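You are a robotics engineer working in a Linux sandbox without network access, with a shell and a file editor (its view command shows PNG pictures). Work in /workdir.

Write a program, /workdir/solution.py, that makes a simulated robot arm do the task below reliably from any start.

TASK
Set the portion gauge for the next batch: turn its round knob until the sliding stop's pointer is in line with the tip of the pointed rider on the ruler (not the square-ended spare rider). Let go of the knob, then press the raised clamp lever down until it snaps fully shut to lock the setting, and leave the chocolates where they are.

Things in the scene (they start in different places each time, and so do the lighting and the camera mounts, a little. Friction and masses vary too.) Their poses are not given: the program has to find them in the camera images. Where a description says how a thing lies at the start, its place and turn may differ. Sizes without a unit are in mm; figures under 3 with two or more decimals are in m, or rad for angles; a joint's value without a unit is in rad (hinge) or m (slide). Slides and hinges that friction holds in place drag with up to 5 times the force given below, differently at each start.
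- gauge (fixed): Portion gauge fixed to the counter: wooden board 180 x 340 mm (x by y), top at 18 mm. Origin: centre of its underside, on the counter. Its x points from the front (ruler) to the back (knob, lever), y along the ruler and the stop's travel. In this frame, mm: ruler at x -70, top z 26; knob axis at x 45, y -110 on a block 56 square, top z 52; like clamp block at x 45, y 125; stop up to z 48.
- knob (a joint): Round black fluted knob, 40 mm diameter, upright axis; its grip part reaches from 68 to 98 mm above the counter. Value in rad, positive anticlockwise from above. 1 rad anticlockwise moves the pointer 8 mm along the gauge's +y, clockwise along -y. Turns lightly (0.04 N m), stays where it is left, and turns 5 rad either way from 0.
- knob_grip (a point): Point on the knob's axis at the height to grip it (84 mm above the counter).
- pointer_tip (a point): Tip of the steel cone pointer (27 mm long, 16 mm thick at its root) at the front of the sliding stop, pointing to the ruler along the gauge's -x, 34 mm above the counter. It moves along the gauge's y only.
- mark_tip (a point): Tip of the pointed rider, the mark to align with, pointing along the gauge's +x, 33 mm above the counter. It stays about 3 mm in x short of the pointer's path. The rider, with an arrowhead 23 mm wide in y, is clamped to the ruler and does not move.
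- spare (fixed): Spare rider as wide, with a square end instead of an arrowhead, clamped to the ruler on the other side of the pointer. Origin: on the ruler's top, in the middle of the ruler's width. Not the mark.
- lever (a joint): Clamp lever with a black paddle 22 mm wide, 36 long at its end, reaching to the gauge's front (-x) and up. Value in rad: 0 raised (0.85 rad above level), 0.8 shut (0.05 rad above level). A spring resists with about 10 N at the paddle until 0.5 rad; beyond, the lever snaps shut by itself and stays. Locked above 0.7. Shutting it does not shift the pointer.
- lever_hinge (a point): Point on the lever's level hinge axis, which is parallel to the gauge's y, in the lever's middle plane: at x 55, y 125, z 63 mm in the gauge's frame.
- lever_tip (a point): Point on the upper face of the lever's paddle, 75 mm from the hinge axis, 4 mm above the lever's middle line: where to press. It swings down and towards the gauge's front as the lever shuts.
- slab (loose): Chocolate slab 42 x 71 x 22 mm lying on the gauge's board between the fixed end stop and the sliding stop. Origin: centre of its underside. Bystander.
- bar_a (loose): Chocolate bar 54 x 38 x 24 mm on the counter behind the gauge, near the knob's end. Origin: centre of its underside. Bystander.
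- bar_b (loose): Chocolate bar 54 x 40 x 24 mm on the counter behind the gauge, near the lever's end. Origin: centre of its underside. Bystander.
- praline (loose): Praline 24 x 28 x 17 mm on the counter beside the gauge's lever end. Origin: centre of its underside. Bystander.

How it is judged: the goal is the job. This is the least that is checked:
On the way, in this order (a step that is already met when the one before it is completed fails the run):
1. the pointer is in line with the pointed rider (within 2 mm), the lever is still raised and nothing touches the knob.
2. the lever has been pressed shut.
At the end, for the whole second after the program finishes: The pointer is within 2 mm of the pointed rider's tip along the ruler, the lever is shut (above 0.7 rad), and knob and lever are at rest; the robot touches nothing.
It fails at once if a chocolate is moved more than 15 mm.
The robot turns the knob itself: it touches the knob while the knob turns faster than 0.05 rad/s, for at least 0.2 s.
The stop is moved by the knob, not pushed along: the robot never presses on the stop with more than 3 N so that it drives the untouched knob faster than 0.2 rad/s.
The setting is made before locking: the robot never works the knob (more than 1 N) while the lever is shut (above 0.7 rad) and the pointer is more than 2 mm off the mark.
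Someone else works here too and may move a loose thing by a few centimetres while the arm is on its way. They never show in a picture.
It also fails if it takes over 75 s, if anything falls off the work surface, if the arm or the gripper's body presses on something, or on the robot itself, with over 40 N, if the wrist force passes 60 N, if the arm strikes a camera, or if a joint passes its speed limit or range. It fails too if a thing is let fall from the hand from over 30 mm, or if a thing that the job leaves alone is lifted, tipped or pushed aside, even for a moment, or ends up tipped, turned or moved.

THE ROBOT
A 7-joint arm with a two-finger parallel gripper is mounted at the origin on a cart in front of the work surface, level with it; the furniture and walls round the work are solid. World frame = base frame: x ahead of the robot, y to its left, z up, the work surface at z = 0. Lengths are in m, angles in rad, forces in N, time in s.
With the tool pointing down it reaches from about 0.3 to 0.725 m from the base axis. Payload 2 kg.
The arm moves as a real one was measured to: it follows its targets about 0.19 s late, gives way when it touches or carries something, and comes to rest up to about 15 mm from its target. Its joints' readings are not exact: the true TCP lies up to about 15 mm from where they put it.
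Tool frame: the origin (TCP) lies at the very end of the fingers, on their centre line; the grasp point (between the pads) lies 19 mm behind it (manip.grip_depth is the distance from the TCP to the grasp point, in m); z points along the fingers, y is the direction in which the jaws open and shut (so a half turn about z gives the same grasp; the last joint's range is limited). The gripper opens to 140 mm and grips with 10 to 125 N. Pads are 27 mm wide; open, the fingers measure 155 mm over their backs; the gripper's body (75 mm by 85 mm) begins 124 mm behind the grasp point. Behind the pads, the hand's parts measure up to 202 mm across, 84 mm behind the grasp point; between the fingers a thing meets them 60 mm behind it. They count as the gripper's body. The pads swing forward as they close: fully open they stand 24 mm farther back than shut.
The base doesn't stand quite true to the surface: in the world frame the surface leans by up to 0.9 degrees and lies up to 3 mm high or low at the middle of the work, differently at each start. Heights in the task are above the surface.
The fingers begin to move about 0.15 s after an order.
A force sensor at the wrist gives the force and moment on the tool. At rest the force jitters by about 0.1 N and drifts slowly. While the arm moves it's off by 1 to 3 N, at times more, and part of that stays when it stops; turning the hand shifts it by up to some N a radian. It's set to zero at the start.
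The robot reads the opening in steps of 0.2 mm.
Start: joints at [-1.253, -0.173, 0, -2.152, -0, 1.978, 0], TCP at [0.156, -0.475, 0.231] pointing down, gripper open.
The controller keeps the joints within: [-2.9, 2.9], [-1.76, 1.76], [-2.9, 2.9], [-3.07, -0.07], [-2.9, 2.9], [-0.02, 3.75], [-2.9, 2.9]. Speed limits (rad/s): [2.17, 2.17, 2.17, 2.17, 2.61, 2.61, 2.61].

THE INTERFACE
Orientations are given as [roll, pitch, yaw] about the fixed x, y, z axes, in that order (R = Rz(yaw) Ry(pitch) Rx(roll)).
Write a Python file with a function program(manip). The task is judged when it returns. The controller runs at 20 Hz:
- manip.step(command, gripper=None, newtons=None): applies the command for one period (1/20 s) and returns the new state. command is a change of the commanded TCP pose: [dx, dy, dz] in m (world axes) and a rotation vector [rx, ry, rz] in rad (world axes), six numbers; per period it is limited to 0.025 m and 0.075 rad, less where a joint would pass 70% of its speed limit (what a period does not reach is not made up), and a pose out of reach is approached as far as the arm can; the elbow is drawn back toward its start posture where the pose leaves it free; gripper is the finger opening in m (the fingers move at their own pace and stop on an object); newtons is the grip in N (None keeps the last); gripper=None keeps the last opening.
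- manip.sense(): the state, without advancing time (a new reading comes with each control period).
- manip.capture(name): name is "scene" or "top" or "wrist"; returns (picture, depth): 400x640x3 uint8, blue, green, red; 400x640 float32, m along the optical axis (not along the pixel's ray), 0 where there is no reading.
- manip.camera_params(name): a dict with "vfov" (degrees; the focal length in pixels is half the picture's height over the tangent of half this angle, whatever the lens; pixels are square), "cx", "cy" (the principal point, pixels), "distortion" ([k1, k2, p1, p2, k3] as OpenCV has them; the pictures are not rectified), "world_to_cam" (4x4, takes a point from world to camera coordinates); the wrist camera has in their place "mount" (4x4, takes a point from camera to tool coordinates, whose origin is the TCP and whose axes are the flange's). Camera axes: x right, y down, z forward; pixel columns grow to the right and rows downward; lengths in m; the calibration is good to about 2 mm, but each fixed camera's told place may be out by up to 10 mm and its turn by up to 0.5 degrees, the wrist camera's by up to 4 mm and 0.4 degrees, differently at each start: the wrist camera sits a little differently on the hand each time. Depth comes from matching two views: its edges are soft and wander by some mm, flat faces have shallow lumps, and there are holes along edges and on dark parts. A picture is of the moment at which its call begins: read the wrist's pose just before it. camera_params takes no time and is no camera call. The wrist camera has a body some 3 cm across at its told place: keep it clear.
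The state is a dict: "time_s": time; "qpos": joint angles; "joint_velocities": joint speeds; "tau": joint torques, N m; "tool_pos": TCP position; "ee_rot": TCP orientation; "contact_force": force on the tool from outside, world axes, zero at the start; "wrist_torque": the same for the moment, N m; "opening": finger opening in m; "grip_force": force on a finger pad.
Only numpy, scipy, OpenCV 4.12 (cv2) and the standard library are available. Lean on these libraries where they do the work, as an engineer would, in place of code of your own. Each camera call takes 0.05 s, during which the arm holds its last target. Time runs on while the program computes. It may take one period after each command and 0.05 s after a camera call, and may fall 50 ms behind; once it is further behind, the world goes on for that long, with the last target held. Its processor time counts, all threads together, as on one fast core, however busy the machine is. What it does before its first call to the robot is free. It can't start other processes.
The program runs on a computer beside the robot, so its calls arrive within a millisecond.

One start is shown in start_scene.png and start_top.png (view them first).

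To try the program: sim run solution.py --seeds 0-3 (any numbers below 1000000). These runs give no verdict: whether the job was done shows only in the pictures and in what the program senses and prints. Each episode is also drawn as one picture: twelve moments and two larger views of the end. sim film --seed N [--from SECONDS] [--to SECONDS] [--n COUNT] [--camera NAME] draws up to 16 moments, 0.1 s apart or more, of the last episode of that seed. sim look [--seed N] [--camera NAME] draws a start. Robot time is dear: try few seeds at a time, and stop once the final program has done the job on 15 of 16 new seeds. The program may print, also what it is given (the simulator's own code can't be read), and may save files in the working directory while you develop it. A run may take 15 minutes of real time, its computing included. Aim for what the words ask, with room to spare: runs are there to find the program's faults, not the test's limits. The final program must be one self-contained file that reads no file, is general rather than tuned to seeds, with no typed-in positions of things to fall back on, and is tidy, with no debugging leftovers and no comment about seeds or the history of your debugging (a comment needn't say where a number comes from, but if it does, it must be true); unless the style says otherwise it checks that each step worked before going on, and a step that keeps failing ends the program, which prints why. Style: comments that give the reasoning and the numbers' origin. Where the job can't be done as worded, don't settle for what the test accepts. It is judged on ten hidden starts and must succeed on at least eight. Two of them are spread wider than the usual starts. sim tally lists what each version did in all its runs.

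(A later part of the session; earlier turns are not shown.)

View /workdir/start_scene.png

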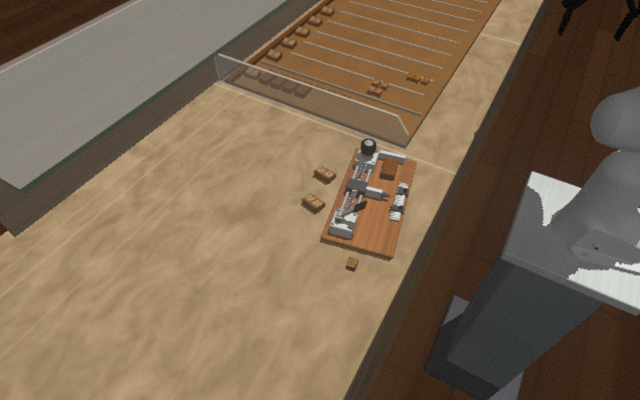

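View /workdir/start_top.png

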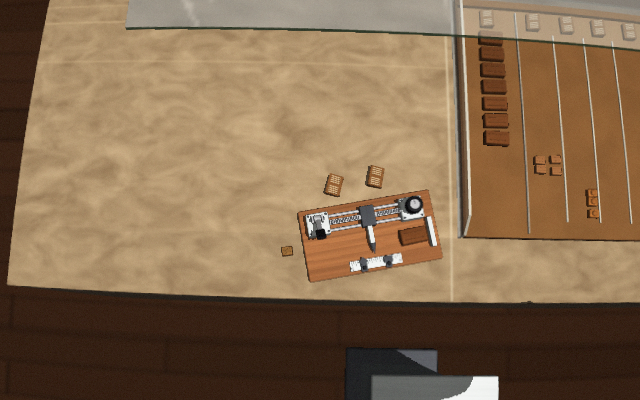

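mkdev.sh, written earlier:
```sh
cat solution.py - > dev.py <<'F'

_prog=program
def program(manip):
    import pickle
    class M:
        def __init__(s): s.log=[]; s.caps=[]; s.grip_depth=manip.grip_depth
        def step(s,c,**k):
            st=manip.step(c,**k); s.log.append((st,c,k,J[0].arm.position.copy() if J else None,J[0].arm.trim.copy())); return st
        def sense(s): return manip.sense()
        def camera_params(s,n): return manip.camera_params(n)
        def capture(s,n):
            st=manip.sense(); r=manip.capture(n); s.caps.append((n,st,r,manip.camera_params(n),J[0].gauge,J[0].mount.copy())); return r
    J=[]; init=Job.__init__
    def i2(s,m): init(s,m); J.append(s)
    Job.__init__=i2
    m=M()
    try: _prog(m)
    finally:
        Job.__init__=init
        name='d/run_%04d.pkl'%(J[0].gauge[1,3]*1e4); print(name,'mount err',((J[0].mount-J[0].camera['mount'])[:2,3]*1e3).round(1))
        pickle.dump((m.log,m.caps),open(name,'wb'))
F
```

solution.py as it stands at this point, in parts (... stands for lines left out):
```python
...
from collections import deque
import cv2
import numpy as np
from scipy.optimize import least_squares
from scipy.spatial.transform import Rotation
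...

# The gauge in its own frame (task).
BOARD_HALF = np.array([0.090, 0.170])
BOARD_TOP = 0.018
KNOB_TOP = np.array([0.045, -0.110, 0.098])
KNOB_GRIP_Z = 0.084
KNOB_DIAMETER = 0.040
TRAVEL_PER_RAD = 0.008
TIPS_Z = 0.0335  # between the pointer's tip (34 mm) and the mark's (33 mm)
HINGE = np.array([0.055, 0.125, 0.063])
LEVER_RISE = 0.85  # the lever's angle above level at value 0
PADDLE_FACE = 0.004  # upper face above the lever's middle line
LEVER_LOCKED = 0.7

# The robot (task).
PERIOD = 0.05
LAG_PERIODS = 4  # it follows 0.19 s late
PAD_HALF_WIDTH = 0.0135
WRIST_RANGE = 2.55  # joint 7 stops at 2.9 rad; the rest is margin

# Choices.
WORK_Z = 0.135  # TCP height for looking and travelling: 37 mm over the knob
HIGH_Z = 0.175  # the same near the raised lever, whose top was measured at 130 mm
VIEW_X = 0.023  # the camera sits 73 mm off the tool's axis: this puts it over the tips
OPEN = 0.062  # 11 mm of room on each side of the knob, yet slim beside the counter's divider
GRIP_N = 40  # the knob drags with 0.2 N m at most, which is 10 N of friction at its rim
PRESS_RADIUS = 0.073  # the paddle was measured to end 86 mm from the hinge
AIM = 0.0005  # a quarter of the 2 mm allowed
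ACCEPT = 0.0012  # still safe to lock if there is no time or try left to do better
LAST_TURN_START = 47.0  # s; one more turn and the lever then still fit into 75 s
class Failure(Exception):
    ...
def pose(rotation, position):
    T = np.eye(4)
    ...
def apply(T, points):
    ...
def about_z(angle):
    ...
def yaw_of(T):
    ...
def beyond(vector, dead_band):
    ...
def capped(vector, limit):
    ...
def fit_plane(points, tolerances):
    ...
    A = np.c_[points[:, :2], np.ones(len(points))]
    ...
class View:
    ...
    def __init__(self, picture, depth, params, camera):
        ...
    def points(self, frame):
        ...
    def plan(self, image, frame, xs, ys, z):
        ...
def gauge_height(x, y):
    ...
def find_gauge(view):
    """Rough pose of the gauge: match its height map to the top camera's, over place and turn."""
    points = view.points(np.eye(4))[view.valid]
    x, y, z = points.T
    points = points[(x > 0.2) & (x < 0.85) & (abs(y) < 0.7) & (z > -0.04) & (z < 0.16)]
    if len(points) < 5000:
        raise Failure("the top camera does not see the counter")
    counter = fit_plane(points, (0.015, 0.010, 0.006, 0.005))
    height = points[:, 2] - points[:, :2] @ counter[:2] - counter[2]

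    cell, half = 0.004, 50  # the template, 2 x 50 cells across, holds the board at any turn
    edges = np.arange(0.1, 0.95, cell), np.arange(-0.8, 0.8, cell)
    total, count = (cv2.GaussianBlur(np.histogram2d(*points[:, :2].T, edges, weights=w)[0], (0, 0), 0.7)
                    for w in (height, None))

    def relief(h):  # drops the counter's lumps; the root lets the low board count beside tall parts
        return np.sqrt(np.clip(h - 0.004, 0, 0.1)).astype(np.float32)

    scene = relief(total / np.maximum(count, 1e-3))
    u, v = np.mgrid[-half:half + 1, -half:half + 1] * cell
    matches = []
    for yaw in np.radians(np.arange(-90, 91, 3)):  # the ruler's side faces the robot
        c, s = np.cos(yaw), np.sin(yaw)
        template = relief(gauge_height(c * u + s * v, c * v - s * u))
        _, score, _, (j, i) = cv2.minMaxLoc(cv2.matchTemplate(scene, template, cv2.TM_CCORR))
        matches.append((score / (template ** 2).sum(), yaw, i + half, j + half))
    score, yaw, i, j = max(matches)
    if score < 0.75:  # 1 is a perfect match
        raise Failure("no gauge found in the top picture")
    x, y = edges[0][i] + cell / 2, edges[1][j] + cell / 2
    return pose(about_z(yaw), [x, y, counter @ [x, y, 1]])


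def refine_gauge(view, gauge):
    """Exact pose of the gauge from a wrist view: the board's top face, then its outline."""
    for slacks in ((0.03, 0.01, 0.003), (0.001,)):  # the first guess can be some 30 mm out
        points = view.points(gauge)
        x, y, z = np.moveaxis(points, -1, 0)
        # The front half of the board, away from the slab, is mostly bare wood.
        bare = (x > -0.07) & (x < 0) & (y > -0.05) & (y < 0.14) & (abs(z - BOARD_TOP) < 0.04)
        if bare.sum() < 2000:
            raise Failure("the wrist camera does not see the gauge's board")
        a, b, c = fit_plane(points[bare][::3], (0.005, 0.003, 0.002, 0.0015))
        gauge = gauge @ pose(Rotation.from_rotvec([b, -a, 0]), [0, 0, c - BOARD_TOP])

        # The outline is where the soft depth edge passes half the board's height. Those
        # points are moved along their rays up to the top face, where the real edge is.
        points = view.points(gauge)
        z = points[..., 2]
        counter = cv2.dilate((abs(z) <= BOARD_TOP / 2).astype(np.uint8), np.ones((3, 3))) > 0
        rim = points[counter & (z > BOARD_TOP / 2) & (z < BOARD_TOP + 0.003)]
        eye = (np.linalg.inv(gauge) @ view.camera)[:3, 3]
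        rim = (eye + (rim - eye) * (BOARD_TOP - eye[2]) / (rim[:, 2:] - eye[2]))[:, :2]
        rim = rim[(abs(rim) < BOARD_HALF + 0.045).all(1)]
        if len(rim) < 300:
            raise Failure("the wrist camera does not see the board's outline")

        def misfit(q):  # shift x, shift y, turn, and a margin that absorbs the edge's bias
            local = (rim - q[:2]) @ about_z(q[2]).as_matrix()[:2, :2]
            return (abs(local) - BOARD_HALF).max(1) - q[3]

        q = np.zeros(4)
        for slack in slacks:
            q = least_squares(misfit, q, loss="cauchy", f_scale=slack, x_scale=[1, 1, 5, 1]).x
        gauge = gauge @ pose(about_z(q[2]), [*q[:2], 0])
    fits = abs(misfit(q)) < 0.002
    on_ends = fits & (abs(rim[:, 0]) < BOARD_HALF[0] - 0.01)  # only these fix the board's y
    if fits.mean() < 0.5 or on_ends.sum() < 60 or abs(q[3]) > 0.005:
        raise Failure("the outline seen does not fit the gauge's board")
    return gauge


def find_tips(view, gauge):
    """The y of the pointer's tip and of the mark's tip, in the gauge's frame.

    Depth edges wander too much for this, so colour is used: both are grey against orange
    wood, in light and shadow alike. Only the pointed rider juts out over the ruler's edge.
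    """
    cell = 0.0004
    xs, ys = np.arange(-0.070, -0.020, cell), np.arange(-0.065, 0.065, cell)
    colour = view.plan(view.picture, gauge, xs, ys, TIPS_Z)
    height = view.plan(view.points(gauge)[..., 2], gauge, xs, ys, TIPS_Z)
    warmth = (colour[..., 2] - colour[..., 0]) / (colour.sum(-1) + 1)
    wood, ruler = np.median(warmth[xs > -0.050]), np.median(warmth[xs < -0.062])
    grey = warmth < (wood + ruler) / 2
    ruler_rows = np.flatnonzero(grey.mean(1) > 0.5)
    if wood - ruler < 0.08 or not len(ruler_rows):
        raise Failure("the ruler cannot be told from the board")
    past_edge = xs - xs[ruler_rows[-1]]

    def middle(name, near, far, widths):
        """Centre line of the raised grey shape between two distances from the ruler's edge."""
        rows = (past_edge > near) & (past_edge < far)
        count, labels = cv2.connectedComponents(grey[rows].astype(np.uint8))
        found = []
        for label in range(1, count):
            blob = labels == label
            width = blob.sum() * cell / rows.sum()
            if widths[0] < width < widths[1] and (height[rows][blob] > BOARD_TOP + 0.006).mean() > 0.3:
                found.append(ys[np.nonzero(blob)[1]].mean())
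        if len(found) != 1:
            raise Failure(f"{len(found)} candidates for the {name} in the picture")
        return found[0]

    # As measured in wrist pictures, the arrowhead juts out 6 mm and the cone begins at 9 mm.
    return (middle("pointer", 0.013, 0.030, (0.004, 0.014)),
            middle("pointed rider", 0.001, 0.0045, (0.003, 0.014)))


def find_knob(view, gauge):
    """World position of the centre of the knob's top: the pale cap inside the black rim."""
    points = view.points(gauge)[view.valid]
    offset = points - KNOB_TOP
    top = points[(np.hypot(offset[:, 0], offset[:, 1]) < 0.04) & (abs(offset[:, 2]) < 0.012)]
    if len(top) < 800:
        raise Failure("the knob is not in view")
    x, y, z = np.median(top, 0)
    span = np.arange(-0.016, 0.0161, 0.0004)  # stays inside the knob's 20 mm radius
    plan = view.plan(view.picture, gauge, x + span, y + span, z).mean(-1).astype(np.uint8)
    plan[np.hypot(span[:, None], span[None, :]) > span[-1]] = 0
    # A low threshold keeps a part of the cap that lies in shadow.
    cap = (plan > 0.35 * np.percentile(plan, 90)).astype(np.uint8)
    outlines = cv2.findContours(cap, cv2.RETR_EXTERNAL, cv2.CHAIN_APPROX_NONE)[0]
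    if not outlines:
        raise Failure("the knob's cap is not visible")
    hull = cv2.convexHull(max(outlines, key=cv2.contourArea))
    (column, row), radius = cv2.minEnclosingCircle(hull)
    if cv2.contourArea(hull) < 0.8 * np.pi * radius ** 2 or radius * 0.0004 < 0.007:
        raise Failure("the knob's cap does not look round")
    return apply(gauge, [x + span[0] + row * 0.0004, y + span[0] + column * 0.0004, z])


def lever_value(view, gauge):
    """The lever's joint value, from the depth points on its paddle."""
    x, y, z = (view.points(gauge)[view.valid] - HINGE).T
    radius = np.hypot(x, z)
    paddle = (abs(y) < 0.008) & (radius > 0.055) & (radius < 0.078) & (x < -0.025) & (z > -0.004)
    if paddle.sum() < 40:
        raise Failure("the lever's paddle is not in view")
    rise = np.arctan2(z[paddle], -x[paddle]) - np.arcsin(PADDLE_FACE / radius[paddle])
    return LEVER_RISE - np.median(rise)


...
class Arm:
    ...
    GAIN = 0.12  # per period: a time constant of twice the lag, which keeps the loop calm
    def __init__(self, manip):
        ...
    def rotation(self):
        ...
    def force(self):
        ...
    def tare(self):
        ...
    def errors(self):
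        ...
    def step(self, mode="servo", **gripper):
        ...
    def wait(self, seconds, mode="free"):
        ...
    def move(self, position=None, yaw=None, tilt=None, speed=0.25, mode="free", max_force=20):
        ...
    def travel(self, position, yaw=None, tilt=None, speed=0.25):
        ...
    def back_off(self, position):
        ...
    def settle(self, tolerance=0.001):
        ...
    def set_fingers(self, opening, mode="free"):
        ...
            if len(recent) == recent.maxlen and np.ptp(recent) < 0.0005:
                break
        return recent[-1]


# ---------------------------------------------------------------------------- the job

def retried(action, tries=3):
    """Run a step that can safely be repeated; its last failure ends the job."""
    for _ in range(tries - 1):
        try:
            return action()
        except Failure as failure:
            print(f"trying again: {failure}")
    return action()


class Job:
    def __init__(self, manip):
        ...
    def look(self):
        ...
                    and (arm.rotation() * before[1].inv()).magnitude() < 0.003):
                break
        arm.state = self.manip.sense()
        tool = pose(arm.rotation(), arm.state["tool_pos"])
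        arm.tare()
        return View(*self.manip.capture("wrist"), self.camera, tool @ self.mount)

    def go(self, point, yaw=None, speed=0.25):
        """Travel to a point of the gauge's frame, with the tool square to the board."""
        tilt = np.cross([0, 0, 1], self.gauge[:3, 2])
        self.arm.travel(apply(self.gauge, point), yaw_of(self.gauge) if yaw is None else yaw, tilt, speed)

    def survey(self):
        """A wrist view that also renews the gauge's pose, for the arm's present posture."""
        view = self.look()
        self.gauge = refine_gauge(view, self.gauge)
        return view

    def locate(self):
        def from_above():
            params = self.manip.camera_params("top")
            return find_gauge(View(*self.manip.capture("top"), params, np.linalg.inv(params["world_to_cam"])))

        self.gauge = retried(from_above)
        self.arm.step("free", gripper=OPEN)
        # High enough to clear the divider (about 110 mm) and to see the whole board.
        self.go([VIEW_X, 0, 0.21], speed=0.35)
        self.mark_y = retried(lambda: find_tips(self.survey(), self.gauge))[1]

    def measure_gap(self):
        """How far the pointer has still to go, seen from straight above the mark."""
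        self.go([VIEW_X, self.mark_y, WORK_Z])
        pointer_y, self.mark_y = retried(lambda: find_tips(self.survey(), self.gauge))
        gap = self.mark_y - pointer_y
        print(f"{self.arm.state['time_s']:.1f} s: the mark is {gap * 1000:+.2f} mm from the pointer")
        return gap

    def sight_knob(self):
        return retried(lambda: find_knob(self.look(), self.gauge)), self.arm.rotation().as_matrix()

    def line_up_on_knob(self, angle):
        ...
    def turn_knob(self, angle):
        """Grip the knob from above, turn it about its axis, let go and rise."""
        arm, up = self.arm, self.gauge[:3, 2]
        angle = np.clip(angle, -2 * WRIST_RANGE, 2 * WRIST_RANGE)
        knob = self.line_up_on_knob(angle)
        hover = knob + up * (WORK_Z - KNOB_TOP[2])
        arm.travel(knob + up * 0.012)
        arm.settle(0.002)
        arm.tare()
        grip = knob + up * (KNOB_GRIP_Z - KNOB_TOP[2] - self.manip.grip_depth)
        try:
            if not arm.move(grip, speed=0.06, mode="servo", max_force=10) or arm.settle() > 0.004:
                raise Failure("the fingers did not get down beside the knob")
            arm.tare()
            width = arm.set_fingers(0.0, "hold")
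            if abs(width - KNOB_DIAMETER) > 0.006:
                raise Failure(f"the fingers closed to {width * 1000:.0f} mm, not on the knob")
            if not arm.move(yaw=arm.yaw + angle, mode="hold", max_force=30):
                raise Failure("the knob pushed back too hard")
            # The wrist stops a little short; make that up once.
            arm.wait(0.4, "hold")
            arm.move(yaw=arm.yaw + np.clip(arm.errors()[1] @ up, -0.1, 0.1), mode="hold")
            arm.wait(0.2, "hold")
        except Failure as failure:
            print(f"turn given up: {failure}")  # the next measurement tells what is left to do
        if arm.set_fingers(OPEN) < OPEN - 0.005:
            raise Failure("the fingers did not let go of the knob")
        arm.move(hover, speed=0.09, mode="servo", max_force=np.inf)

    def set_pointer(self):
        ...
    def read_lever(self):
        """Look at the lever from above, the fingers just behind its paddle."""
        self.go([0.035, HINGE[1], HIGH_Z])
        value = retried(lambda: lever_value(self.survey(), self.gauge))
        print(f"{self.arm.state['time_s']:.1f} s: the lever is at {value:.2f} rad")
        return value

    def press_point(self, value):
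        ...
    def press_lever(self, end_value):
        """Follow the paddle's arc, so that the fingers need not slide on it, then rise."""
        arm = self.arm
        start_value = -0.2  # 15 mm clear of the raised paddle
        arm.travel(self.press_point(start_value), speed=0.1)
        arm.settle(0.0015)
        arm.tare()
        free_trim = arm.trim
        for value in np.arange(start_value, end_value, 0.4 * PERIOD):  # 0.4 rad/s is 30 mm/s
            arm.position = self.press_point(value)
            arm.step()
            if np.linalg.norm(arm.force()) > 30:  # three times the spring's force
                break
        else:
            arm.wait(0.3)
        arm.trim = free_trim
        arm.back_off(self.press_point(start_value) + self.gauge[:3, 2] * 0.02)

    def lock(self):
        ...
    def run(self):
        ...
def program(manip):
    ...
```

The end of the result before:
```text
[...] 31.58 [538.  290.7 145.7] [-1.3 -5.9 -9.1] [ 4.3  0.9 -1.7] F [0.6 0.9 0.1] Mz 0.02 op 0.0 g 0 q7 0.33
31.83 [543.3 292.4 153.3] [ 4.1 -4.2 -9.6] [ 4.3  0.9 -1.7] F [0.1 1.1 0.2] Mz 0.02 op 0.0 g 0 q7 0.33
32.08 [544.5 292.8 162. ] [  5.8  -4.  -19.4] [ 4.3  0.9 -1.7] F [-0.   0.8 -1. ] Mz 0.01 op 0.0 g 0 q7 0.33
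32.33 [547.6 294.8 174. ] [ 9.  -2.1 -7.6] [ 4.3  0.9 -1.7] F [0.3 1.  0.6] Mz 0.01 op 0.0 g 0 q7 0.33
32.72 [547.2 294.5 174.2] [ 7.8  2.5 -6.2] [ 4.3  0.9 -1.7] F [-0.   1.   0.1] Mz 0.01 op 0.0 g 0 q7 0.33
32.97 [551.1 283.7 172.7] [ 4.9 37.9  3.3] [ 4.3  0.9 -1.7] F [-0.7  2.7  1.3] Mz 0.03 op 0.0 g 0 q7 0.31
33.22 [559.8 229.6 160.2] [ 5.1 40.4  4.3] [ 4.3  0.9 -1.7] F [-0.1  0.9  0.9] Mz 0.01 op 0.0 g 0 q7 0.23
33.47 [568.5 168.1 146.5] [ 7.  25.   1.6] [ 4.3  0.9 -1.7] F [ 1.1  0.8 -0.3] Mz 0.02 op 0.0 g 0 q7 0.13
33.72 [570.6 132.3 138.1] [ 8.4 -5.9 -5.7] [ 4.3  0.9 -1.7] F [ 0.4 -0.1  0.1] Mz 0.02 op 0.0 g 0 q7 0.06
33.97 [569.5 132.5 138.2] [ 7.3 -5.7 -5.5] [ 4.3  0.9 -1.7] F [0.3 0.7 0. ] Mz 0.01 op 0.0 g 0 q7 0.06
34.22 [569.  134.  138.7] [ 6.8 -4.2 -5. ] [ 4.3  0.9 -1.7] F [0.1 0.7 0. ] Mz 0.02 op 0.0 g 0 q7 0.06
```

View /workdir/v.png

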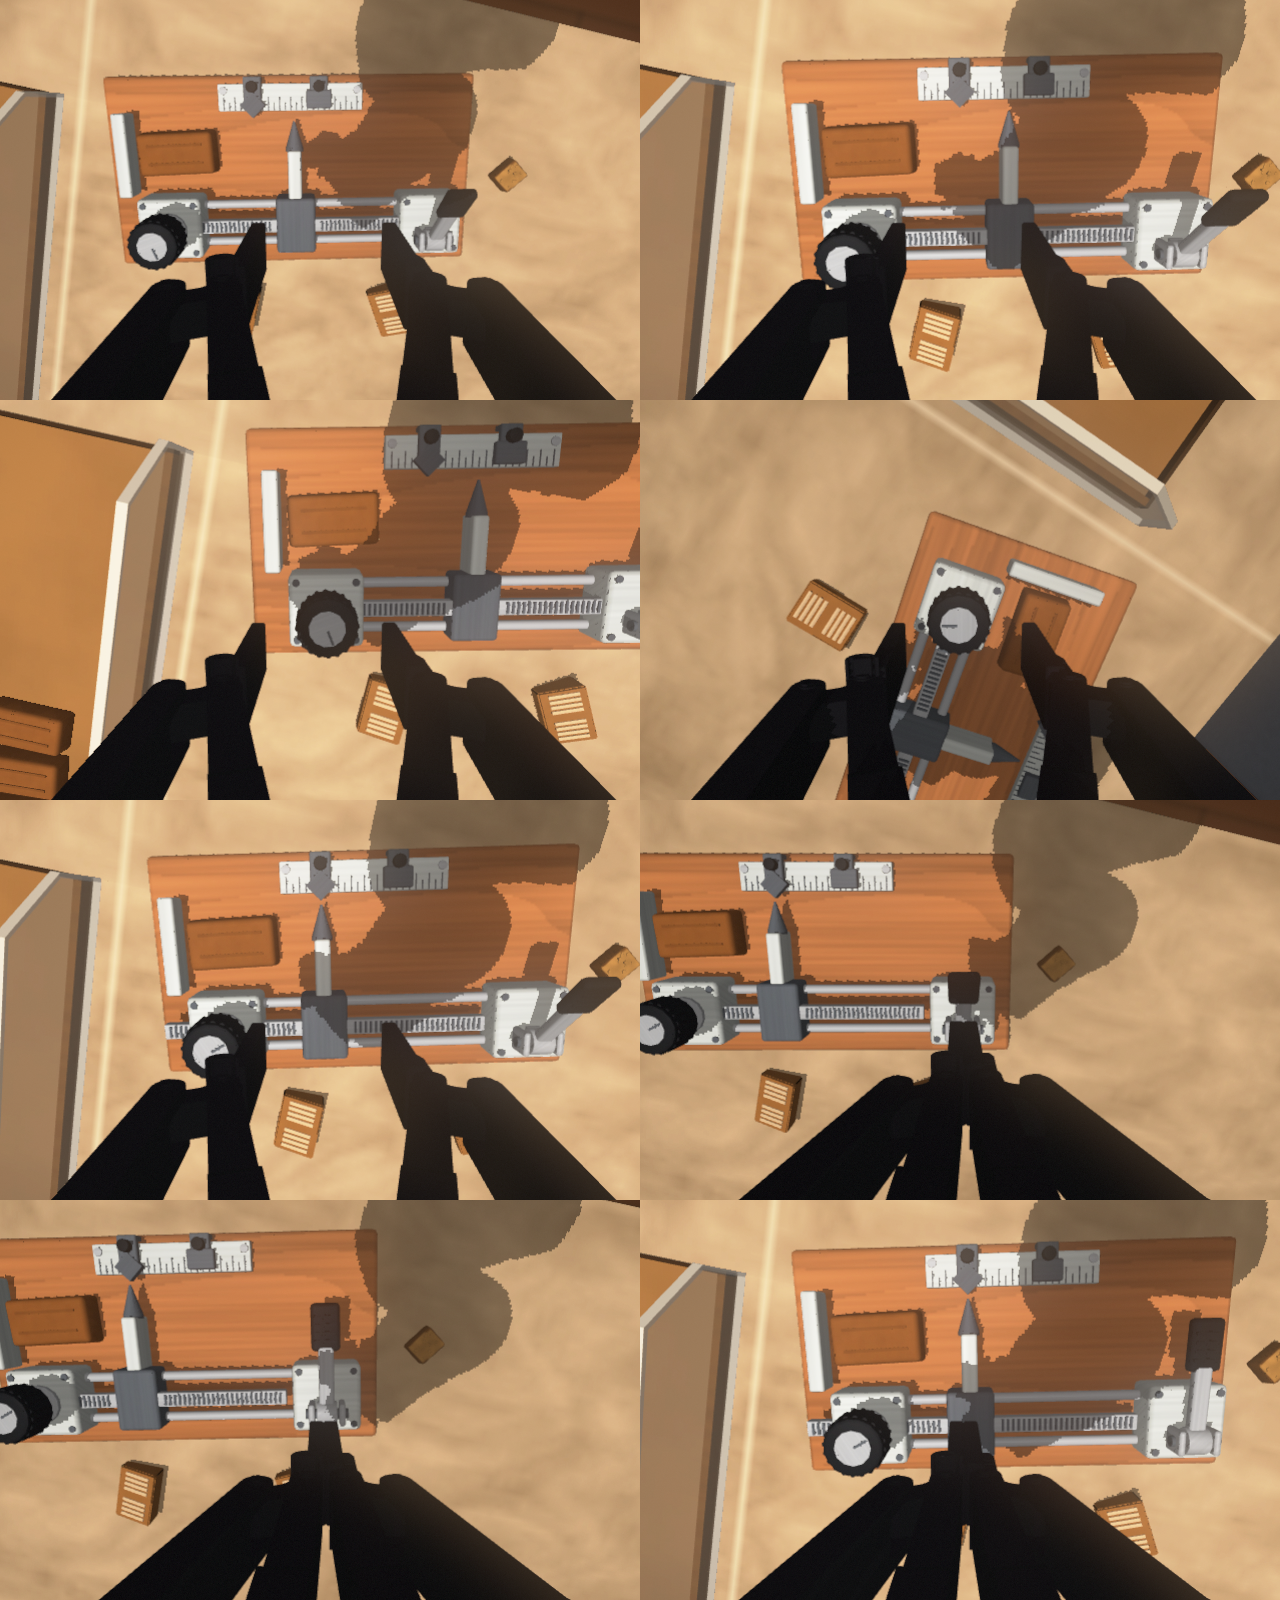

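```bash
cd /workdir; python3 - <<'E'
s=open('solution.py').read()
a=s.index("    span = np.arange(-0.016"); b=s.index("def lever_value")
s=s[:a]+'''    cell = 0.0003
    span = np.arange(-0.017, 0.0171, cell)  # stays inside the knob's 20 mm radius
    plan = view.plan(view.picture, gauge, x + span, y + span, z).mean(-1)
    reach = np.hypot(span[:, None], span[None, :])
    inside = reach < span[-1]
    # The lower quartile stands for the cap, so that a part of it in shadow still counts.
    pale, black = np.percentile(plan[reach < 0.008], 25), np.median(plan[inside & (reach > 0.015)])
    cap = (inside & (plan > 0.4 * pale + 0.6 * black)).astype(np.uint8)
    outlines = cv2.findContours(cap, cv2.RETR_EXTERNAL, cv2.CHAIN_APPROX_NONE)[0]
    if not outlines:
        raise Failure("the knob's cap is not visible")
    hull = cv2.convexHull(max(outlines, key=cv2.contourArea))
    (column, row), radius = cv2.minEnclosingCircle(hull)
    # The cap's radius measures about 12 mm in wrist pictures.
    if cv2.contourArea(hull) < 0.8 * np.pi * radius ** 2 or not 0.009 < radius * cell < 0.015:
        raise Failure("the knob's cap does not have the right shape")
    return apply(gauge, [x + span[0] + row * cell, y + span[0] + column * cell, z])


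'''+s[b:]
s=s.replace("((0.03, 0.01, 0.003), (0.001,)):  # the first guess can be some 30 mm out","((0.03, 0.01), (0.01, 0.003), (0.001,)):  # the first guess can be 30 mm out")
s=s.replace("np.arange(start_value, end_value, 0.4 * PERIOD):  # 0.4 rad/s is 30 mm/s","np.arange(start_value, end_value, 0.18 * PERIOD):")
s=s.replace("        free_trim = arm.trim\n","        free_trim = arm.trim\n        # Slowly (0.18 rad/s is 13 mm/s), so that the trim keeps up with the spring's force.\n")
s=s.replace("        tilt = np.cross([0, 0, 1], self.gauge[:3, 2])\n","        self.arm.trim = np.zeros(3)  # it only holds for the place where it was learnt\n        tilt = np.cross([0, 0, 1], self.gauge[:3, 2])\n")
s=s.replace("arm.travel(knob + up * 0.012)","arm.travel(knob + up * 0.018)  # clear of the knob even if the arm ends 15 mm low")
open('solution.py','w').write(s)
E
cat > off.py <<'E'
import re,pickle,glob,sys
src=open('solution.py').read().replace("    # The cap's radius","    print('   cap r %.1f pale %.0f black %.0f off'%(radius*cell*1e3,pale,black),round((span[0]+row*cell)*1e3,1),round((span[0]+column*cell)*1e3,1))\n    # The")
src=src.replace("    past_edge =","    if V: print('   warmth %.2f %.2f edge %.1f'%(wood,ruler,xs[ruler_rows[-1]]*1e3))\n    past_edge =").replace("                found.append","                if V: print('     ',name,'w %.1f raised %.2f'%(width*1e3,(height[rows][blob] > BOARD_TOP + 0.006).mean()))\n                found.append")
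src=src.replace("    if fits.mean() <","    if V: print('   fit %.2f ends %d margin %.1f'%(fits.mean(),on_ends.sum(),q[3]*1e3))\n    if fits.mean() <").replace("    if score < 0.75","    print('   score',score)\n    if score < 0.75")
exec(src); rng=np.random.default_rng(0)
for f in sys.argv[1:]:
    L,C=pickle.load(open(f,'rb')); print(f); V=1
    for i,(n,st,(im,d),p,G,mount) in enumerate(C):
        if n=='top': find_gauge(View(im,d,p,np.linalg.inv(p['world_to_cam']))); continue
        v=View(im,d,p,pose(Rotation.from_euler('xyz',st['ee_rot']),st['tool_pos'])@mount)
        y=apply(np.linalg.inv(G),st['tool_pos'])[1]
        try:
            if y<-.08: find_knob(v,G); continue
            g=refine_gauge(v,G)
            if y<.08: find_tips(v,g)
        except Failure as e: print('FAIL',e)
        if i==1:
            V=0; out=[]
            for k in range(20):
                try: out.append(round(1e3*np.linalg.norm(refine_gauge(v,g@pose(about_z(rng.uniform(-.07,.07)),rng.uniform(-1,1,3)*[.04,.04,.025]))[:3,3]-g[:3,3]),1).item())
                except Failure as e: out.append(str(e)[-12:])
            print('   prior err',((g-G)[:3,3]*1e3).round(),out); V=1
E
python3 off.py d/run_*
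```

```text
d/run_1630.pkl
   score 1.1207951
   fit 0.74 ends 352 margin -2.0
   warmth 0.30 0.01 edge -58.0
      pointer w 8.6 raised 1.00
      pointed rider w 7.1 raised 0.96
   prior err [ 19. -23.   8.] [0.0, 0.0, 0.0, 0.0, 0.1, 0.1, 0.0, 0.0, 0.0, 0.0, 0.0, 0.0, 0.0, 0.0, 0.0, 0.0, 0.0, 0.0, 0.0, 0.1]
   fit 0.71 ends 364 margin -2.1
   warmth 0.29 0.02 edge -57.2
      pointer w 8.9 raised 0.99
      pointed rider w 5.9 raised 0.94
   cap r 12.0 pale 115 black 43 off 2.4 -0.2
   cap r 12.0 pale 172 black 47 off -0.8 2.4
   fit 0.70 ends 356 margin -2.0
   warmth 0.29 0.02 edge -57.2
      pointer w 8.9 raised 0.96
      pointed rider w 6.3 raised 0.91
   fit 0.75 ends 224 margin -1.9
   fit 0.75 ends 218 margin -1.5
   fit 0.74 ends 386 margin -2.2
   warmth 0.30 0.02 edge -56.4
      pointer w 9.4 raised 0.97
      pointed rider w 5.0 raised 1.00
d/run_2037.pkl
   score 1.1088711
   fit 0.79 ends 338 margin -1.2
   warmth 0.28 -0.01 edge -58.0
      pointer w 9.0 raised 0.95
      pointed rider w 6.4 raised 1.00
   prior err [ 9. -9. -5.] [0.0, 0.0, 0.0, 0.0, 0.1, 0.0, 0.0, 0.0, 0.0, 0.0, 0.1, 0.0, 0.0, 0.0, 0.1, 0.0, 0.0, 0.0, 0.0, 0.0]
   fit 0.76 ends 386 margin -1.1
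   warmth 0.28 -0.01 edge -58.0
      pointer w 9.0 raised 0.98
      pointed rider w 6.4 raised 1.00
   cap r 12.2 pale 194 black 23 off 1.8 -1.2
   cap r 12.1 pale 226 black 47 off -0.1 2.4
   fit 0.77 ends 393 margin -1.1
   warmth 0.28 -0.01 edge -58.0
      pointer w 9.1 raised 0.91
      pointed rider w 6.2 raised 1.00
   fit 0.81 ends 196 margin -0.9
   fit 0.82 ends 219 margin -0.7
   fit 0.83 ends 399 margin -1.0
   warmth 0.28 -0.01 edge -57.6
      pointer w 9.3 raised 0.98
      pointed rider w 6.0 raised 0.93
```

```bash
cd /workdir; rm d/run_*; sh mkdev.sh; sim run dev.py --seeds 2-5; python3 off.py d/run_* | grep -E "FAIL|cap|rider|prior|warm"
```

```text
seed 2: ran (36.65 s, 1.05 s of it while the program computed)
  peaks (forces smoothed over 0.04 s; joint_speed as a share of its limit): {'wrist_N': 15.84, 'joint_speed': 0.48}
  printed:
    5.0 s: the mark is -26.23 mm from the pointer
    21.8 s: the mark is +0.22 mm from the pointer
    24.2 s: the lever is at -0.01 rad
    33.5 s: the lever is at 0.79 rad
    35.1 s: the mark is +0.02 mm from the pointer
    done: the pointer is on the mark and the lever is shut
    d/run_2153.pkl mount err [-3.6  1. ]
seed 3: ran (37.68 s, 1.02 s of it while the program computed)
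  peaks (forces smoothed over 0.04 s; joint_speed as a share of its limit): {'wrist_N': 13.34, 'joint_speed': 0.48}
  printed:
    4.8 s: the mark is -33.16 mm from the pointer
    23.1 s: the mark is +0.03 mm from the pointer
    25.5 s: the lever is at -0.00 rad
    34.4 s: the lever is at 0.80 rad
    36.1 s: the mark is +0.06 mm from the pointer
    done: the pointer is on the mark and the lever is shut
    d/run_1549.pkl mount err [-0.3  0.1]
seed 4: ran (37.82 s, 1.07 s of it while the program computed)
  peaks (forces smoothed over 0.04 s; joint_speed as a share of its limit): {'wrist_N': 14.0, 'joint_speed': 0.48}
  printed:
    4.9 s: the mark is -28.93 mm from the pointer
    22.3 s: the mark is +0.32 mm from the pointer
    24.8 s: the lever is at -0.01 rad
    34.6 s: the lever is at 0.79 rad
    36.3 s: the mark is +0.16 mm from the pointer
    done: the pointer is on the mark and the lever is shut
    d/run_1593.pkl mount err [0.  0.3]
seed 5: ran (9.07 s, 0.62 s of it while the program computed)
  peaks (forces smoothed over 0.04 s; joint_speed as a share of its limit): {'wrist_N': 2.3, 'joint_speed': 0.43}
  printed:
    5.6 s: the mark is +20.27 mm from the pointer
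    trying again: the knob's cap does not have the right shape
    trying again: the knob's cap does not have the right shape
    stopped: the knob's cap does not have the right shape
    d/run_2418.pkl mount err [0. 0.]
seed 2 drawn, picture: /workdir/pics/film_12_2.png
seed 3 drawn, picture: /workdir/pics/film_12_3.png
seed 4 drawn, picture: /workdir/pics/film_12_4.png
seed 5 drawn, picture: /workdir/pics/film_12_5.png
4 run
   warmth 0.27 -0.00 edge -57.2
      pointed rider w 5.2 raised 1.00
   prior err [ 7. -2.  4.] [0.0, 0.0, 0.0, 0.0, 0.0, 0.0, 0.0, 0.0, 0.0, 0.0, 0.1, "auge's board", 0.0, 0.0, "auge's board", 0.0, 0.0, 0.0, 0.0, 0.0]
   warmth 0.26 -0.00 edge -56.8
      pointed rider w 5.2 raised 0.91
   cap r 12.1 pale 112 black 30 off 2.2 0.2
   cap r 12.1 pale 96 black 25 off -0.6 1.7
   warmth 0.26 -0.00 edge -57.2
      pointed rider w 5.9 raised 0.74
   warmth 0.26 -0.00 edge -57.2
      pointed rider w 4.9 raised 0.69
   warmth 0.28 -0.00 edge -58.4
      pointed rider w 6.8 raised 1.00
   prior err [ 20. -12.   7.] [0.0, 0.0, 0.1, 0.1, 0.1, 0.0, 0.1, 0.0, 0.0, 0.0, 0.1, 0.1, 0.0, 0.1, 0.1, 0.1, "auge's board", "auge's board", "auge's board", 0.1]
   warmth 0.28 0.00 edge -57.6
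      pointed rider w 5.4 raised 0.90
   cap r 12.1 pale 126 black 40 off 2.1 0.0
   cap r 12.1 pale 116 black 36 off 0.0 1.8
   warmth 0.28 -0.00 edge -57.6
      pointed rider w 5.7 raised 1.00
   warmth 0.28 0.00 edge -57.6
      pointed rider w 5.1 raised 1.00
   warmth 0.30 -0.01 edge -58.0
      pointed rider w 6.6 raised 0.65
   prior err [ 7. -9. -6.] [0.1, 0.1, 0.0, 0.0, 0.0, 0.0, 0.0, 0.0, 0.0, 0.0, 0.0, 0.0, 0.0, 0.0, 0.0, 0.0, 0.1, 0.1, 0.1, 0.1]
   warmth 0.30 -0.01 edge -57.6
      pointed rider w 5.9 raised 1.00
   cap r 12.5 pale 104 black 20 off 2.1 -0.3
   cap r 12.1 pale 210 black 59 off 0.1 2.0
   warmth 0.30 -0.01 edge -57.6
      pointed rider w 5.9 raised 1.00
   warmth 0.30 -0.01 edge -57.6
      pointed rider w 5.9 raised 0.95
   warmth 0.30 -0.00 edge -57.6
      pointed rider w 6.0 raised 1.00
   prior err [ 8. -5. 13.] [0.0, 0.1, 0.1, 0.1, 0.0, 0.0, 0.1, 0.1, 0.1, 0.1, 0.1, 0.0, 0.1, 0.0, 0.0, 0.0, 0.1, 0.1, 0.1, 0.1]
   warmth 0.30 -0.00 edge -57.6
      pointed rider w 6.4 raised 0.99
   cap r 14.6 pale 142 black 33 off 0.1 -1.9
FAIL the knob's cap does not have the right shape
   cap r 14.6 pale 142 black 33 off -0.1 -1.7
FAIL the knob's cap does not have the right shape
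   cap r 14.8 pale 141 black 33 off -0.7 -1.6
FAIL the knob's cap does not have the right shape
```

```bash
cd /workdir; python3 - <<'E'
import pickle,numpy as np,cv2
L,C=pickle.load(open('d/run_2418.pkl','rb'))
im=C[3][2][0]; cv2.imwrite('v.png',np.hstack([im,cv2.resize(im[160:260,270:380],None,fx=4,fy=4,interpolation=cv2.INTER_NEAREST)]))
np.set_printoptions(suppress=True,linewidth=200)
L,C=pickle.load(open('d/run_2153.pkl','rb'))
for st,c,k,ref,trim in L[480:620:4]:
    print('%.2f'%st['time_s'],(st['tool_pos']*1e3).round(1),((st['tool_pos']-ref)*1e3).round(1),(trim*1e3).round(1),'F',st['contact_force'].round(1))
E
```

View /workdir/v.png

```text
25.16 [546.7 327.9 142.2] [-5.5 -1.6 11.5] [0. 0. 0.] F [ 0.1  0.7 -0.4]
25.36 [547.7 327.9 129.6] [-4.6 -1.6 -0.4] [0. 0. 0.] F [-0.4 -0.1 -0.7]
25.56 [548.3 328.1 128.6] [-4.  -1.3 -1.5] [0.9 0.3 0.3] F [-0.2 -0.1  0.4]
25.76 [549.2 329.2 128.9] [-3.1 -0.2 -1.2] [2.6 0.8 0.9] F [ 0.3 -0.1  0.1]
25.96 [550.2 330.4 129.2] [-2.1  0.9 -0.8] [3.7 0.6 1.4] F [ 0.1 -0.   0.2]
26.16 [551.2 330.4 129.4] [-1.1  0.9 -0.6] [4.4 0.2 1.7] F [-0.1  0.  -0.1]
26.36 [551.9 330.  129.5] [0.8 0.3 0.1] [ 4.7 -0.1  1.9] F [-0.   0.1 -0.1]
26.56 [551.9 330.4 129.5] [3.  0.2 1.4] [ 4.7 -0.2  2. ] F [-0.1 -0.2 -0.1]
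26.76 [550.8 331.5 128.4] [4.1 0.8 1.7] [ 3.9 -0.5  1.7] F [ 0.  -0.2  0.1]
26.96 [548.9 332.2 125.6] [4.3 1.  0.3] [ 2.8 -1.1  1.6] F [-0.3 -0.  -0.2]
27.16 [546.9 332.5 122.4] [ 4.3  0.9 -1.3] [ 1.6 -1.7  2.2] F [ 0.3  0.2 -0.1]
27.36 [544.3 332.7 120.7] [ 3.8  0.6 -1.3] [ 0.4 -2.2  3.4] F [-0.1  0.5 -0.3]
27.56 [542.6 332.8 120.8] [4.  0.3 0.4] [-0.5 -2.5  4.3] F [ 0.8 -0.2 -0.1]
27.76 [542.3 332.8 120.9] [ 5.6 -0.1  2.3] [-1.9 -2.7  4.4] F [1.8 0.1 0.5]
27.96 [542.1 332.8 120.9] [ 7.3 -0.5  4.1] [-4.  -2.7  3.6] F [ 2.8 -0.1  1. ]
28.16 [541.9 332.9 120.8] [ 8.8 -0.8  6. ] [-7.  -2.6  2. ] F [ 3.8 -0.6  2.1]
28.36 [541.6 332.9 120.7] [10.3 -1.2  7.8] [-10.8  -2.3  -0.4] F [ 5.2 -0.9  3.9]
28.56 [539.5 333.4 118.9] [ 9.8 -1.1  8.1] [-15.1  -1.8  -3.5] F [ 5.7 -0.7  4.1]
28.76 [534.2 334.5 113.9] [ 6.  -0.3  5.1] [-18.4  -1.6  -6.1] F [5.9 0.4 2.2]
28.96 [529.3 335.5 108.3] [2.6 0.3 1.7] [-20.   -1.7  -7.1] F [5.4 1.2 1.3]
29.16 [523.3 335.3 103.5] [-2.  -0.2 -0.9] [-19.9  -1.9  -6.7] F [3.2 1.1 1.4]
29.36 [517.8 334.4  99. ] [-6.2 -1.4 -3.1] [-17.8  -1.7  -5.1] F [1.6 0.8 1. ]
29.56 [514.5 333.   96. ] [-8.2 -3.1 -3.9] [-14.   -0.8  -2.7] F [0.3 0.5 0.4]
29.76 [513.6 332.6  95.1] [-8.  -3.7 -2.4] [-9.7  0.7 -0.2] F [-0.2  0.2  0. ]
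29.96 [513.3 333.   95.1] [-7.1 -3.6  0. ] [-5.8  2.3  1.3] F [-0.3 -0.1 -0. ]
30.16 [514.2 333.5  95.4] [-5.2 -3.3  2.7] [-2.4  3.9  1.7] F [-0.3  0.1  0.1]
30.36 [516.3 335.2  95.6] [-2.2 -1.9  5.4] [-0.2  5.1  0.8] F [-0.1  0.   0.4]
30.56 [517.5 336.2  92.7] [-0.2 -1.1  5. ] [ 0.7  5.7 -0.8] F [ 0.   0.  -0.1]
30.76 [517.7 336.5  88.1] [ 0.7 -0.9  2.8] [ 0.9  6.  -1.8] F [ 0.1  0.3 -0. ]
30.96 [517.5 336.6  84.3] [ 1.2 -1.   1.6] [ 0.8  6.3 -1.9] F [-0.3 -0.2  0.2]
31.16 [516.9 337.1  81.7] [ 1.2 -0.7  1.6] [ 0.5  6.6 -1.8] F [ 0.   0.1 -0. ]
31.36 [516.  337.6  79.5] [ 0.4 -0.2  0.1] [ 0.4  6.6 -1.8] F [-0.  -0.1  0. ]
31.56 [515.7 337.8  78.8] [ 0.   0.  -0.8] [4.5 0.1 1.7] F [ 0.   0.2 -0. ]
31.76 [518.  334.4  78.8] [-1.9 -2.4 -9. ] [4.5 0.1 1.7] F [ 0.1 -0.3 -0.2]
31.96 [525.7 332.7  83.8] [ -4.2  -1.8 -23.4] [4.5 0.1 1.7] F [-0.2  0.4 -1.3]
```

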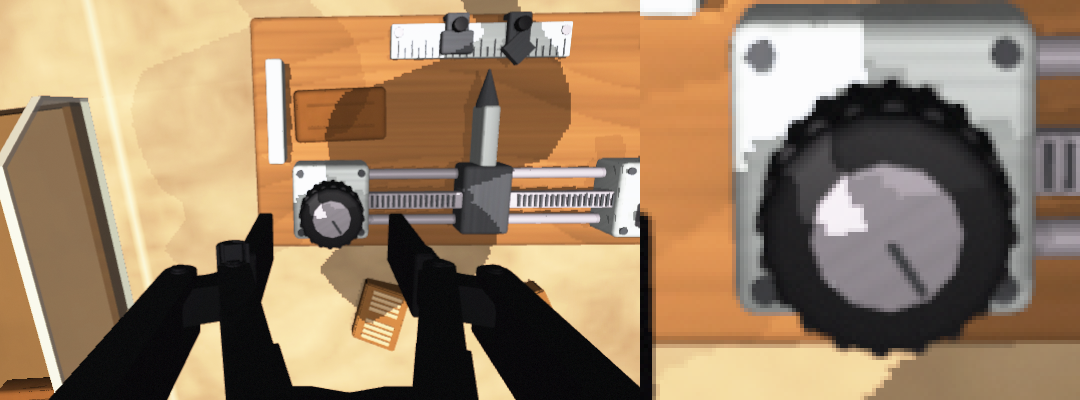

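```bash
cd /workdir; python3 - <<'E'
s=open('solution.py').read()
a=s.index("    cell = 0.0003\n"); b=s.index("def lever_value")
s=s[:a]+'''    # Match the cap's edge, pale just inside and black just outside. The logarithm makes
    # that step equally strong in light and in shadow.
    cell, search = 0.0003, 25  # 7.5 mm each way round the depth points' middle
    span = np.arange(-50, 51) * cell
    beyond_edge = np.hypot(span[:, None], span[None, :]) - CAP_RADIUS
    inner, outer = abs(beyond_edge + 0.00125) < 0.00125, abs(beyond_edge - 0.00125) < 0.00125
    template = (inner / inner.sum() - outer / outer.sum()).astype(np.float32)
    span = np.arange(-50 - search, 51 + search) * cell
    plan = np.log(view.plan(view.picture, gauge, x + span, y + span, z).mean(-1) + 10)
    _, contrast, _, (column, row) = cv2.minMaxLoc(cv2.matchTemplate(plan, template, cv2.TM_CCORR))
    if contrast < 0.35:  # the cap must be at least 1.4 times as bright as the rim
        raise Failure("the knob's cap is not visible")
    return apply(gauge, [x + (row - search) * cell, y + (column - search) * cell, z])


'''+s[b:]
s=s.replace("TRAVEL_PER_RAD = 0.008\n","TRAVEL_PER_RAD = 0.008\n").replace("# The robot (task).","CAP_RADIUS = 0.012  # the pale cap on the knob, measured in wrist pictures\n\n# The robot (task).")
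a=s.index("def retried"); b=s.index("class Job")
s=s[:a]+s[b:]
s=s.replace('''    def go(self''','''    def observe(self, read):
        """Read something from a wrist view. A failure is tried again from 15 mm higher,
        which changes both the picture and the shadow that the arm casts."""
        for _ in range(2):
            try:
                return read(self.look())
            except Failure as failure:
                print(f"looking again: {failure}")
                self.arm.travel(self.arm.position + [0, 0, 0.015])
        return read(self.look())

    def go(self''')
a=s.index("    def survey"); b=s.index("        self.arm.step(\"free\", gripper=OPEN)")
s=s[:a]+'''    def survey(self, find):
        """Renew the gauge's pose for the arm's present posture, then find something on it."""
        def read(view):
            self.gauge = refine_gauge(view, self.gauge)
            return find(view, self.gauge)

        return self.observe(read)

    def locate(self):
        params = self.manip.camera_params("top")
        self.gauge = find_gauge(View(*self.manip.capture("top"), params, np.linalg.inv(params["world_to_cam"])))
'''+s[b:]
s=s.replace("retried(lambda: find_tips(self.survey(), self.gauge))","self.survey(find_tips)").replace("retried(lambda: lever_value(self.survey(), self.gauge))","self.survey(lever_value)")
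s=s.replace("retried(lambda: find_knob(self.look(), self.gauge))","self.observe(lambda view: find_knob(view, self.gauge))")
open('solution.py','w').write(s)
o=open('off.py').read()
a=o.index(".replace(\"    # The cap's"); b=o.index("\nsrc=src.replace(\"    past")
o=o[:a]+""".replace("    if contrast <","    print('   cap contrast %.2f'%contrast,(row-search)*.3,(column-search)*.3)\\n    if contrast <")"""+o[b:]
o=o.replace("try: out.append(round(1e3*np.linalg.norm(refine_gauge(v,g@pose(about_z(rng.uniform(-.07,.07)),rng.uniform(-1,1,3)*[.04,.04,.025]))","e0=rng.uniform(-1,1,3)*[.04,.04,.025]\n                try: out.append(round(1e3*np.linalg.norm(refine_gauge(v,g@pose(about_z(rng.uniform(-.07,.07)),e0))").replace("str(e)[-12:]","(e0*1e3).round()")
open('off.py','w').write(o)
E
python3 off.py d/run_* | grep -E "FAIL|cap|prior"
```

```text
   prior err [ 7. -2.  4.] [0.0, 0.0, 0.0, array([ 29., -37.,  11.]), 0.0, 0.0, 0.0, 0.0, 0.0, 0.0, 0.0, 0.0, 0.0, array([ 30., -35.,  -8.]), 0.0, 0.0, 0.0, 0.0, 0.0, 0.0]
   cap contrast 0.93 2.1 0.3
   cap contrast 0.93 -0.6 1.7999999999999998
   prior err [ 20. -12.   7.] [0.0, 0.1, 0.0, 0.1, 0.1, 0.0, 0.1, 0.0, array([ 18., -39.,  13.]), array([ 34., -35.,  17.]), 0.1, 0.1, 0.1, 0.1, 0.1, 0.0, 0.1, 0.1, 0.1, array([ 36., -30.,  18.])]
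   cap contrast 0.84 2.1 0.0
   cap contrast 0.87 0.0 1.7999999999999998
   prior err [ 7. -9. -6.] [0.0, 0.0, 0.0, 0.0, 0.0, 0.0, 0.0, 0.1, 0.0, 0.0, 0.0, 0.0, 0.0, 0.0, 0.0, 0.0, 0.0, 0.0, 0.0, 0.0]
   cap contrast 1.18 2.4 -0.3
   cap contrast 0.94 0.0 1.7999999999999998
   prior err [ 8. -5. 13.] [0.1, 0.0, 0.0, 0.1, 0.1, 0.0, 0.1, 0.1, 0.1, 0.1, 0.1, 0.1, 0.0, 0.0, 0.0, 0.1, 0.1, 0.1, 0.0, 0.0]
   cap contrast 1.02 2.4 -0.3
   cap contrast 1.02 2.4 -0.3
   cap contrast 1.01 1.7999999999999998 0.0
```

```bash
cd /workdir; python3 - <<'E'
s=open('solution.py').read()
s=s.replace("""        rim = points[counter & (z > BOARD_TOP / 2) & (z < BOARD_TOP + 0.003)]
""","""        # Only edges beside a flat patch at the board's height count, not the divider's or a chocolate's.
        flat = cv2.erode((abs(z - BOARD_TOP) < 0.003).astype(np.uint8), np.ones((5, 5)))
        board = cv2.dilate(flat, np.ones((17, 17))) > 0
        rim = points[counter & board & (z > BOARD_TOP / 2) & (z < BOARD_TOP + 0.003)]
""").replace("BOARD_HALF + 0.045","BOARD_HALF + 0.06")
open('solution.py','w').write(s)
E
python3 off.py d/run_* | grep -E "FAIL|fit|prior"
```

```text
   fit 0.84 ends 233 margin -1.8
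   prior err [ 7. -2.  4.] [0.0, 0.0, 0.0, 0.0, 0.0, 0.0, 0.0, 0.0, 0.0, 0.0, 0.0, 0.0, 0.0, 0.0, 0.0, 0.0, 0.0, 0.0, 0.0, 0.0]
   fit 0.94 ends 288 margin -2.0
   fit 0.93 ends 270 margin -1.9
   fit 0.87 ends 208 margin -1.5
   fit 0.87 ends 222 margin -1.5
   fit 0.97 ends 197 margin -1.7
   fit 0.83 ends 223 margin -1.3
   prior err [ 20. -12.   7.] [0.0, 0.1, 0.0, 0.1, 0.1, 0.0, 0.1, 0.0, 0.0, 0.1, 0.1, 0.0, 0.1, 0.0, 0.0, 0.1, 0.0, 0.1, 0.0, 0.1]
   fit 0.92 ends 288 margin -1.3
   fit 0.88 ends 288 margin -1.4
   fit 0.93 ends 208 margin -1.2
   fit 0.87 ends 209 margin -1.2
   fit 0.98 ends 233 margin -1.4
   fit 0.86 ends 219 margin -1.0
   prior err [ 7. -9. -6.] [0.1, 0.0, 0.0, 0.0, 0.1, 0.0, 0.0, 0.1, 0.0, 0.1, 0.0, 0.0, 0.1, 0.0, 0.0, 0.0, 0.0, 0.0, 0.0, 0.0]
   fit 0.90 ends 286 margin -1.2
   fit 0.86 ends 292 margin -1.1
   fit 0.91 ends 212 margin -0.8
   fit 0.86 ends 216 margin -1.0
   fit 0.95 ends 238 margin -1.2
   fit 0.90 ends 225 margin -1.3
   prior err [ 8. -5. 13.] [0.0, 0.0, 0.0, 0.0, 0.0, 0.0, 0.1, 0.0, 0.0, 0.0, 0.1, 0.0, 0.0, 0.0, 0.1, 0.0, 0.1, 0.0, 0.0, 0.1]
   fit 0.89 ends 241 margin -1.4
```

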